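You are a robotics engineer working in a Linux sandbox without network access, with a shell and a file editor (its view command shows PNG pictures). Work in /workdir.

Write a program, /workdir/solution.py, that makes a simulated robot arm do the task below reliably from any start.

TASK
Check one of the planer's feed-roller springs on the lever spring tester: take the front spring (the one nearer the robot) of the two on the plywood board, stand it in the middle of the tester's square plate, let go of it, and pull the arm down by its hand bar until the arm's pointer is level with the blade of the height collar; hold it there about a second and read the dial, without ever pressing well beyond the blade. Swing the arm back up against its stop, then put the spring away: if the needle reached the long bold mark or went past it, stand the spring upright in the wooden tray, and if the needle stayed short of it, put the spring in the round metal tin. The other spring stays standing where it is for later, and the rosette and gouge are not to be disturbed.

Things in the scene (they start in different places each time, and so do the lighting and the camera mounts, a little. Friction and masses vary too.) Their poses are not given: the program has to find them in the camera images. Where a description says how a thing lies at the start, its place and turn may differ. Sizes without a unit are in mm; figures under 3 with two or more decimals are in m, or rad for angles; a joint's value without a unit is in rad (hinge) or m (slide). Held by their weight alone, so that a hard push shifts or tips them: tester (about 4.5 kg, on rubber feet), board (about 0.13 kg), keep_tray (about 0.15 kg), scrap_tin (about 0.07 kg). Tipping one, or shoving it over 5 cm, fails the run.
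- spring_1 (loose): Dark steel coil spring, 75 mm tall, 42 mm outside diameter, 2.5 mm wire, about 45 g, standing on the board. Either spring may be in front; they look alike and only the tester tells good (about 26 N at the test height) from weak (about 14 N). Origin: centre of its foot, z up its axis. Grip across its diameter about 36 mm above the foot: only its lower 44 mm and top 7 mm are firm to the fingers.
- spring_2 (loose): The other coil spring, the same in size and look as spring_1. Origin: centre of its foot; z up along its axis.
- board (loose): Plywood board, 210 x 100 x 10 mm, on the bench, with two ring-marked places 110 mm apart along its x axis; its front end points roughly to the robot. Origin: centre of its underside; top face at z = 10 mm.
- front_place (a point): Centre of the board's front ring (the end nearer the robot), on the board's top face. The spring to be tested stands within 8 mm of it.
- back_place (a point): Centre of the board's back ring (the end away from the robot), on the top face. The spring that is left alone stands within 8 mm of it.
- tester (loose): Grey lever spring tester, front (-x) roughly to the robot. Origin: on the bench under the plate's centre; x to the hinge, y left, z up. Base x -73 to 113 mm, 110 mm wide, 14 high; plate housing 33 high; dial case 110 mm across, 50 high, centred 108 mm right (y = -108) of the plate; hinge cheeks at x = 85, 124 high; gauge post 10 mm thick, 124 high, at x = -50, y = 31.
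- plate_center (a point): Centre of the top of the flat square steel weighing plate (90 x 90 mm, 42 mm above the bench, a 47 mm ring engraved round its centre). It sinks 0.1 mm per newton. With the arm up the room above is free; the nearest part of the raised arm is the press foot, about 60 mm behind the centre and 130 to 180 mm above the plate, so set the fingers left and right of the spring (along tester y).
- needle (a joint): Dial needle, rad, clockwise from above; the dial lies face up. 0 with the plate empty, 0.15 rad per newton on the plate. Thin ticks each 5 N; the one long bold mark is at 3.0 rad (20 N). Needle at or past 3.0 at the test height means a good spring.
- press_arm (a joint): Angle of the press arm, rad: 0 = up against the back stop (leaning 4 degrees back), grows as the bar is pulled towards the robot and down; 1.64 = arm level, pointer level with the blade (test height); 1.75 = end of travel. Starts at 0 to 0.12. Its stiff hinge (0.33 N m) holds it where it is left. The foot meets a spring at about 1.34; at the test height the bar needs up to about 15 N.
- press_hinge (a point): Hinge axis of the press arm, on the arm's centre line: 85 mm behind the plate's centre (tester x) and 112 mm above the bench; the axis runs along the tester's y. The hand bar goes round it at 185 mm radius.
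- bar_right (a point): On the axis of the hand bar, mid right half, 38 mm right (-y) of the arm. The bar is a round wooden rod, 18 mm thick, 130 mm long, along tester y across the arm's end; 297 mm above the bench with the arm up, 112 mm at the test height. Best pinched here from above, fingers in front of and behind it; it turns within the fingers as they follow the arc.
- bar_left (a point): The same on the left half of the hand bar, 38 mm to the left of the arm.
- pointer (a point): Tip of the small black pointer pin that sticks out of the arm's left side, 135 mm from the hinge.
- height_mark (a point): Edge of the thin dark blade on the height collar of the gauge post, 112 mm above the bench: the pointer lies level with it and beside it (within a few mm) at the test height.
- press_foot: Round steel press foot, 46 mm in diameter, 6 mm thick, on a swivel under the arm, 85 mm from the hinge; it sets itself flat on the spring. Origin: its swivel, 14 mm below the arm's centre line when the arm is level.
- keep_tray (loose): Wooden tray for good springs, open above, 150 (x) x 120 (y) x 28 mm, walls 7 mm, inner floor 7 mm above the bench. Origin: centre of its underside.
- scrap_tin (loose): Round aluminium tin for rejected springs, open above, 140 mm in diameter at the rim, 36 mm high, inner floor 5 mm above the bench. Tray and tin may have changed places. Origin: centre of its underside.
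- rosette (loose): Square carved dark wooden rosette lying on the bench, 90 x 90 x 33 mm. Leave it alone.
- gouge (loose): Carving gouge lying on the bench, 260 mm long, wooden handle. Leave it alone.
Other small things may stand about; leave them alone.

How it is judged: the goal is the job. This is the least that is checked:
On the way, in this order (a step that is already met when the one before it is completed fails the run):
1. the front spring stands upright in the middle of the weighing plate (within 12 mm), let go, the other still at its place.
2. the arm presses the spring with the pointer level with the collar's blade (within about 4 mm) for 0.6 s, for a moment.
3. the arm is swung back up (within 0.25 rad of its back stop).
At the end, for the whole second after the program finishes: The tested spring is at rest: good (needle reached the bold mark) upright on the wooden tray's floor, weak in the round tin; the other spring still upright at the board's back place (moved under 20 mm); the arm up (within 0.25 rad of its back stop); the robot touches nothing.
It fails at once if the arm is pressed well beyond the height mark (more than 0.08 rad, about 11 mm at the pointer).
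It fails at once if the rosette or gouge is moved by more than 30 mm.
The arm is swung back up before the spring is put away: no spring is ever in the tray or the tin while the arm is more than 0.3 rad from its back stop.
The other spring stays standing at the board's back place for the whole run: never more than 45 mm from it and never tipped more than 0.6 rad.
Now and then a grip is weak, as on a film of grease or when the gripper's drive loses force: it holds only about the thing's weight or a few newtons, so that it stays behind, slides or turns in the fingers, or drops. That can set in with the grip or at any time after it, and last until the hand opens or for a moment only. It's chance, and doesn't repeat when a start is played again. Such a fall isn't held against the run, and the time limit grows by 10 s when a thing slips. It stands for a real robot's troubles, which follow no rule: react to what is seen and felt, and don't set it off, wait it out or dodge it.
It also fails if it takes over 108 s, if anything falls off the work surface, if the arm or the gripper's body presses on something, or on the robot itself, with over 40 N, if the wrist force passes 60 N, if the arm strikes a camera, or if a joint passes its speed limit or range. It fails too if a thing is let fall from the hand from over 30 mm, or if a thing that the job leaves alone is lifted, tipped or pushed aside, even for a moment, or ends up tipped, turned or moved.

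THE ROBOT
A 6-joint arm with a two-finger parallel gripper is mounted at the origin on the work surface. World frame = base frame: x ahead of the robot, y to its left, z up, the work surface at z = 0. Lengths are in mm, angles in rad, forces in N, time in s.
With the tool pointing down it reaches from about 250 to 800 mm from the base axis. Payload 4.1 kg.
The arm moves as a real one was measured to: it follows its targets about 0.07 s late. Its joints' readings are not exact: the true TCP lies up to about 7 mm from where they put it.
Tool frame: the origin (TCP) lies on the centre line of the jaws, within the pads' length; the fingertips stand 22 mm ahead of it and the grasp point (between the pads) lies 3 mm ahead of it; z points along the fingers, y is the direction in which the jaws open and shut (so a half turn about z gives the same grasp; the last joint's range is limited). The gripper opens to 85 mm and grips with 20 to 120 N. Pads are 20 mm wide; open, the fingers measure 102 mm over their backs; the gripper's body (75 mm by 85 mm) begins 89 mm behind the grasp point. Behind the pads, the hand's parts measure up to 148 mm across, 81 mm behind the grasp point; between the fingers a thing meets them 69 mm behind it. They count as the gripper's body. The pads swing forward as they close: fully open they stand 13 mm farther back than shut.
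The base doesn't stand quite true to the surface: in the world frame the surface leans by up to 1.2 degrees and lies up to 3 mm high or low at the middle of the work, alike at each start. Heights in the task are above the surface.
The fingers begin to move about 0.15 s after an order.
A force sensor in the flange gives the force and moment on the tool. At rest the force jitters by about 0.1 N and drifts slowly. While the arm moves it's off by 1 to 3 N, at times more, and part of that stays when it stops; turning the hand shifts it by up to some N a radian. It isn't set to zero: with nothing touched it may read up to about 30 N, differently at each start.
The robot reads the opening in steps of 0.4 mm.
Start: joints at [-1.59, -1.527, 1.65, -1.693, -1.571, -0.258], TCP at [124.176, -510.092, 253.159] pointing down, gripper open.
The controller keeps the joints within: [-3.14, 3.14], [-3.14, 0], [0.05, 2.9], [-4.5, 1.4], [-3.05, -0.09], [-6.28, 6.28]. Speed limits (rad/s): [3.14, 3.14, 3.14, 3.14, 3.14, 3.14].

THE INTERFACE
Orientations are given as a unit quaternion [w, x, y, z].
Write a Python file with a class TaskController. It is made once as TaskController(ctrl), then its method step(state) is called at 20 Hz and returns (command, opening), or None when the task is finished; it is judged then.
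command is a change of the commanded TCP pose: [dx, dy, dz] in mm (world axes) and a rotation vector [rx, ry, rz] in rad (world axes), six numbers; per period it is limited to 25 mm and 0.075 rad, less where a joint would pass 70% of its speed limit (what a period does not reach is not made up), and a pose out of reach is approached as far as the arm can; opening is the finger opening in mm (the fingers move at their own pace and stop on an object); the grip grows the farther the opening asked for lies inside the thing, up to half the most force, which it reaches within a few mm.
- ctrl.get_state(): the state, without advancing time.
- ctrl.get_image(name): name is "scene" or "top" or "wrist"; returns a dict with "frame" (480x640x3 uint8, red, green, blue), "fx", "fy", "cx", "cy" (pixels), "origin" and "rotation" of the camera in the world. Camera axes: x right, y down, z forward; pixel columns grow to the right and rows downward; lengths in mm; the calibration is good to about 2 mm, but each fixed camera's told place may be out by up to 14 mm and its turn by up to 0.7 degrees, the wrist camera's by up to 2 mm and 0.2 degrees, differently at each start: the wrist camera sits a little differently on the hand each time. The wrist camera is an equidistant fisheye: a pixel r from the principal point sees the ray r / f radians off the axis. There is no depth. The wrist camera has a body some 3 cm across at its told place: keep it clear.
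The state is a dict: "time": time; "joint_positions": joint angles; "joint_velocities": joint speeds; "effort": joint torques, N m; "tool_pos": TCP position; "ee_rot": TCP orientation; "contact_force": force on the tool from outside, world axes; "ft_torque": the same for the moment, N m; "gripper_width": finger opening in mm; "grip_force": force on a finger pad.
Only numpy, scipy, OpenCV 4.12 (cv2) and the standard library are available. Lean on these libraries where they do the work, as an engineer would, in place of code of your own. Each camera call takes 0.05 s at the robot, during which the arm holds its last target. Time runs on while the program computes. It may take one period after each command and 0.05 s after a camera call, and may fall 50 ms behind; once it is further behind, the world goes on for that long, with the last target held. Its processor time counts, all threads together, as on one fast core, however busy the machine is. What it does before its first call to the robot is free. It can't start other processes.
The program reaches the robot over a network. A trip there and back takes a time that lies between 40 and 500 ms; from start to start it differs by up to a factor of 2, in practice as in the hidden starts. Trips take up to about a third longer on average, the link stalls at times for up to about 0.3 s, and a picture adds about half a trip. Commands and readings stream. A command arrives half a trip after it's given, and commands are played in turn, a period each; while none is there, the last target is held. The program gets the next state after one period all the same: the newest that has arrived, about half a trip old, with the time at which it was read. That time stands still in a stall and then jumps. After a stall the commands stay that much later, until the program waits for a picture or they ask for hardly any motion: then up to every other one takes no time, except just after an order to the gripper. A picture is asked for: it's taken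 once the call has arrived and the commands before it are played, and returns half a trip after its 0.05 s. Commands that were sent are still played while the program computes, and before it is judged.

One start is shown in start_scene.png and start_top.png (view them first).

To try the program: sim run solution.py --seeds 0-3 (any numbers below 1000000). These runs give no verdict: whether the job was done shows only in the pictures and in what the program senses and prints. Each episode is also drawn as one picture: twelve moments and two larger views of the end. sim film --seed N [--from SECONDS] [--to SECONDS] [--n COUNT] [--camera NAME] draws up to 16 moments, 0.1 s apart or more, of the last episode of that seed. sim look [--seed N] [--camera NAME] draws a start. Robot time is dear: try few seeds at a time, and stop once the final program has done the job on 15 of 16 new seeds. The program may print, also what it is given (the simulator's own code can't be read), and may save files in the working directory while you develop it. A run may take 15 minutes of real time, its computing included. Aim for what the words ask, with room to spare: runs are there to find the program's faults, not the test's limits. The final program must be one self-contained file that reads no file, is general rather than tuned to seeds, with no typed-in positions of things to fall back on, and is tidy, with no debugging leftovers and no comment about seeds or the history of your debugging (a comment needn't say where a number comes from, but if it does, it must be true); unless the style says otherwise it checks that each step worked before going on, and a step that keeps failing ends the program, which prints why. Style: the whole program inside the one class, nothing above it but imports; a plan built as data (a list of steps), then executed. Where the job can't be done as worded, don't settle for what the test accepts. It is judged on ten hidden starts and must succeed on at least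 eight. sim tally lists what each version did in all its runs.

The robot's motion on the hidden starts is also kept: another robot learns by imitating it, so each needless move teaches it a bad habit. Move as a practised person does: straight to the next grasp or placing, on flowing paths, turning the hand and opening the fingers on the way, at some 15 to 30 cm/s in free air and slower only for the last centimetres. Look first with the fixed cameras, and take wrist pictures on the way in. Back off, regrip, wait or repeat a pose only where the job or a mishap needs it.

View /workdir/start_scene.png

View /workdir/start_top.png

```bash
cd /workdir; ls -la; sim --help; sim run --help; sim look --help; sim film --help; nproc; python3 -V
```

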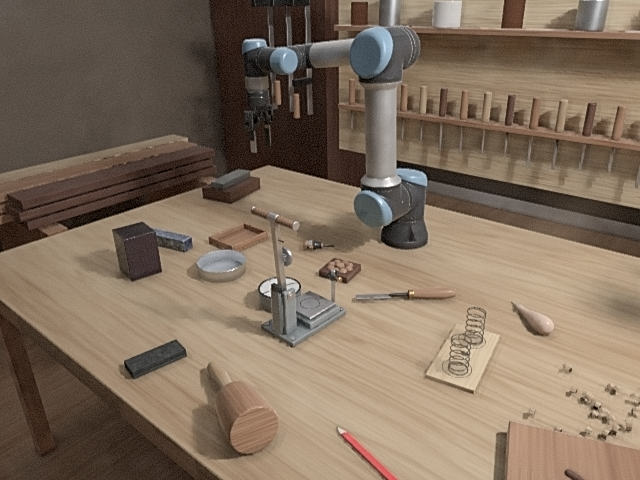

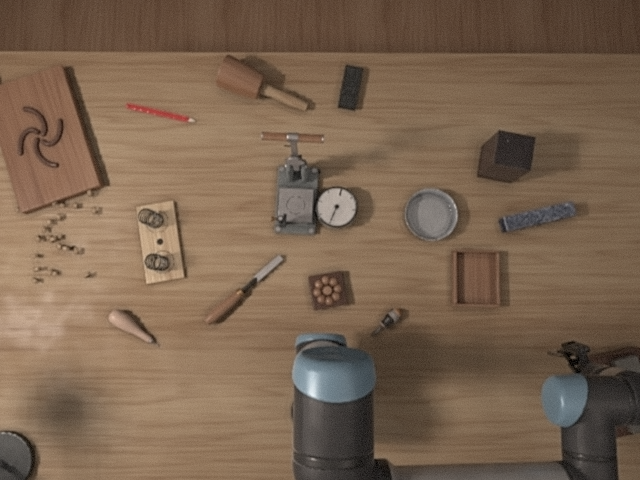

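```text
total 924
drwxr-xr-x  3 agent agent   4096 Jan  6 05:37 .
drwxr-xr-x 23 root  root    4096 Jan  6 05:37 ..
drwxr-xr-x  2 agent agent   4096 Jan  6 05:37 pics
-rw-r--r--  1 agent agent 488705 Jan  1  1970 start_scene.png
-rw-r--r--  1 agent agent 440028 Jan  1  1970 start_top.png
usage: sim [-h] {run,look,film,tally} ...

positional arguments:
  {run,look,film,tally}

options:
  -h, --help            show this help message and exit
usage: sim run [-h] [--seeds SEEDS] [--film] program

positional arguments:
  program

options:
  -h, --help     show this help message and exit
  --seeds SEEDS
  --film
usage: sim look [-h] [--seed SEED] [--camera CAMERA]

options:
  -h, --help       show this help message and exit
  --seed SEED
  --camera CAMERA
usage: sim film [-h] [--seed SEED] [--from START] [--to STOP] [--n N]
                [--camera CAMERA]

options:
  -h, --help       show this help message and exit
  --seed SEED
  --from START
  --to STOP
  --n N
  --camera CAMERA
4
Python 3.13.15
```

```bash
cd /workdir; for s in 1 2 3; do sim look --seed $s; done; sim look --seed 1 --camera wrist; ls pics; sim tally; python3 -c "import matplotlib, PIL"
```

```text
picture: /workdir/pics/look_1.png
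picture: /workdir/pics/look_2.png
picture: /workdir/pics/look_3.png
picture: /workdir/pics/look_4.png
look_1.png
look_2.png
look_3.png
look_4.png
no runs yet
Traceback (most recent call last):
  File "<string>", line 1, in <module>
    import matplotlib, PIL
ModuleNotFoundError: No module named 'matplotlib'
```

View /workdir/pics/look_1.png

View /workdir/pics/look_2.png

View /workdir/pics/look_4.png

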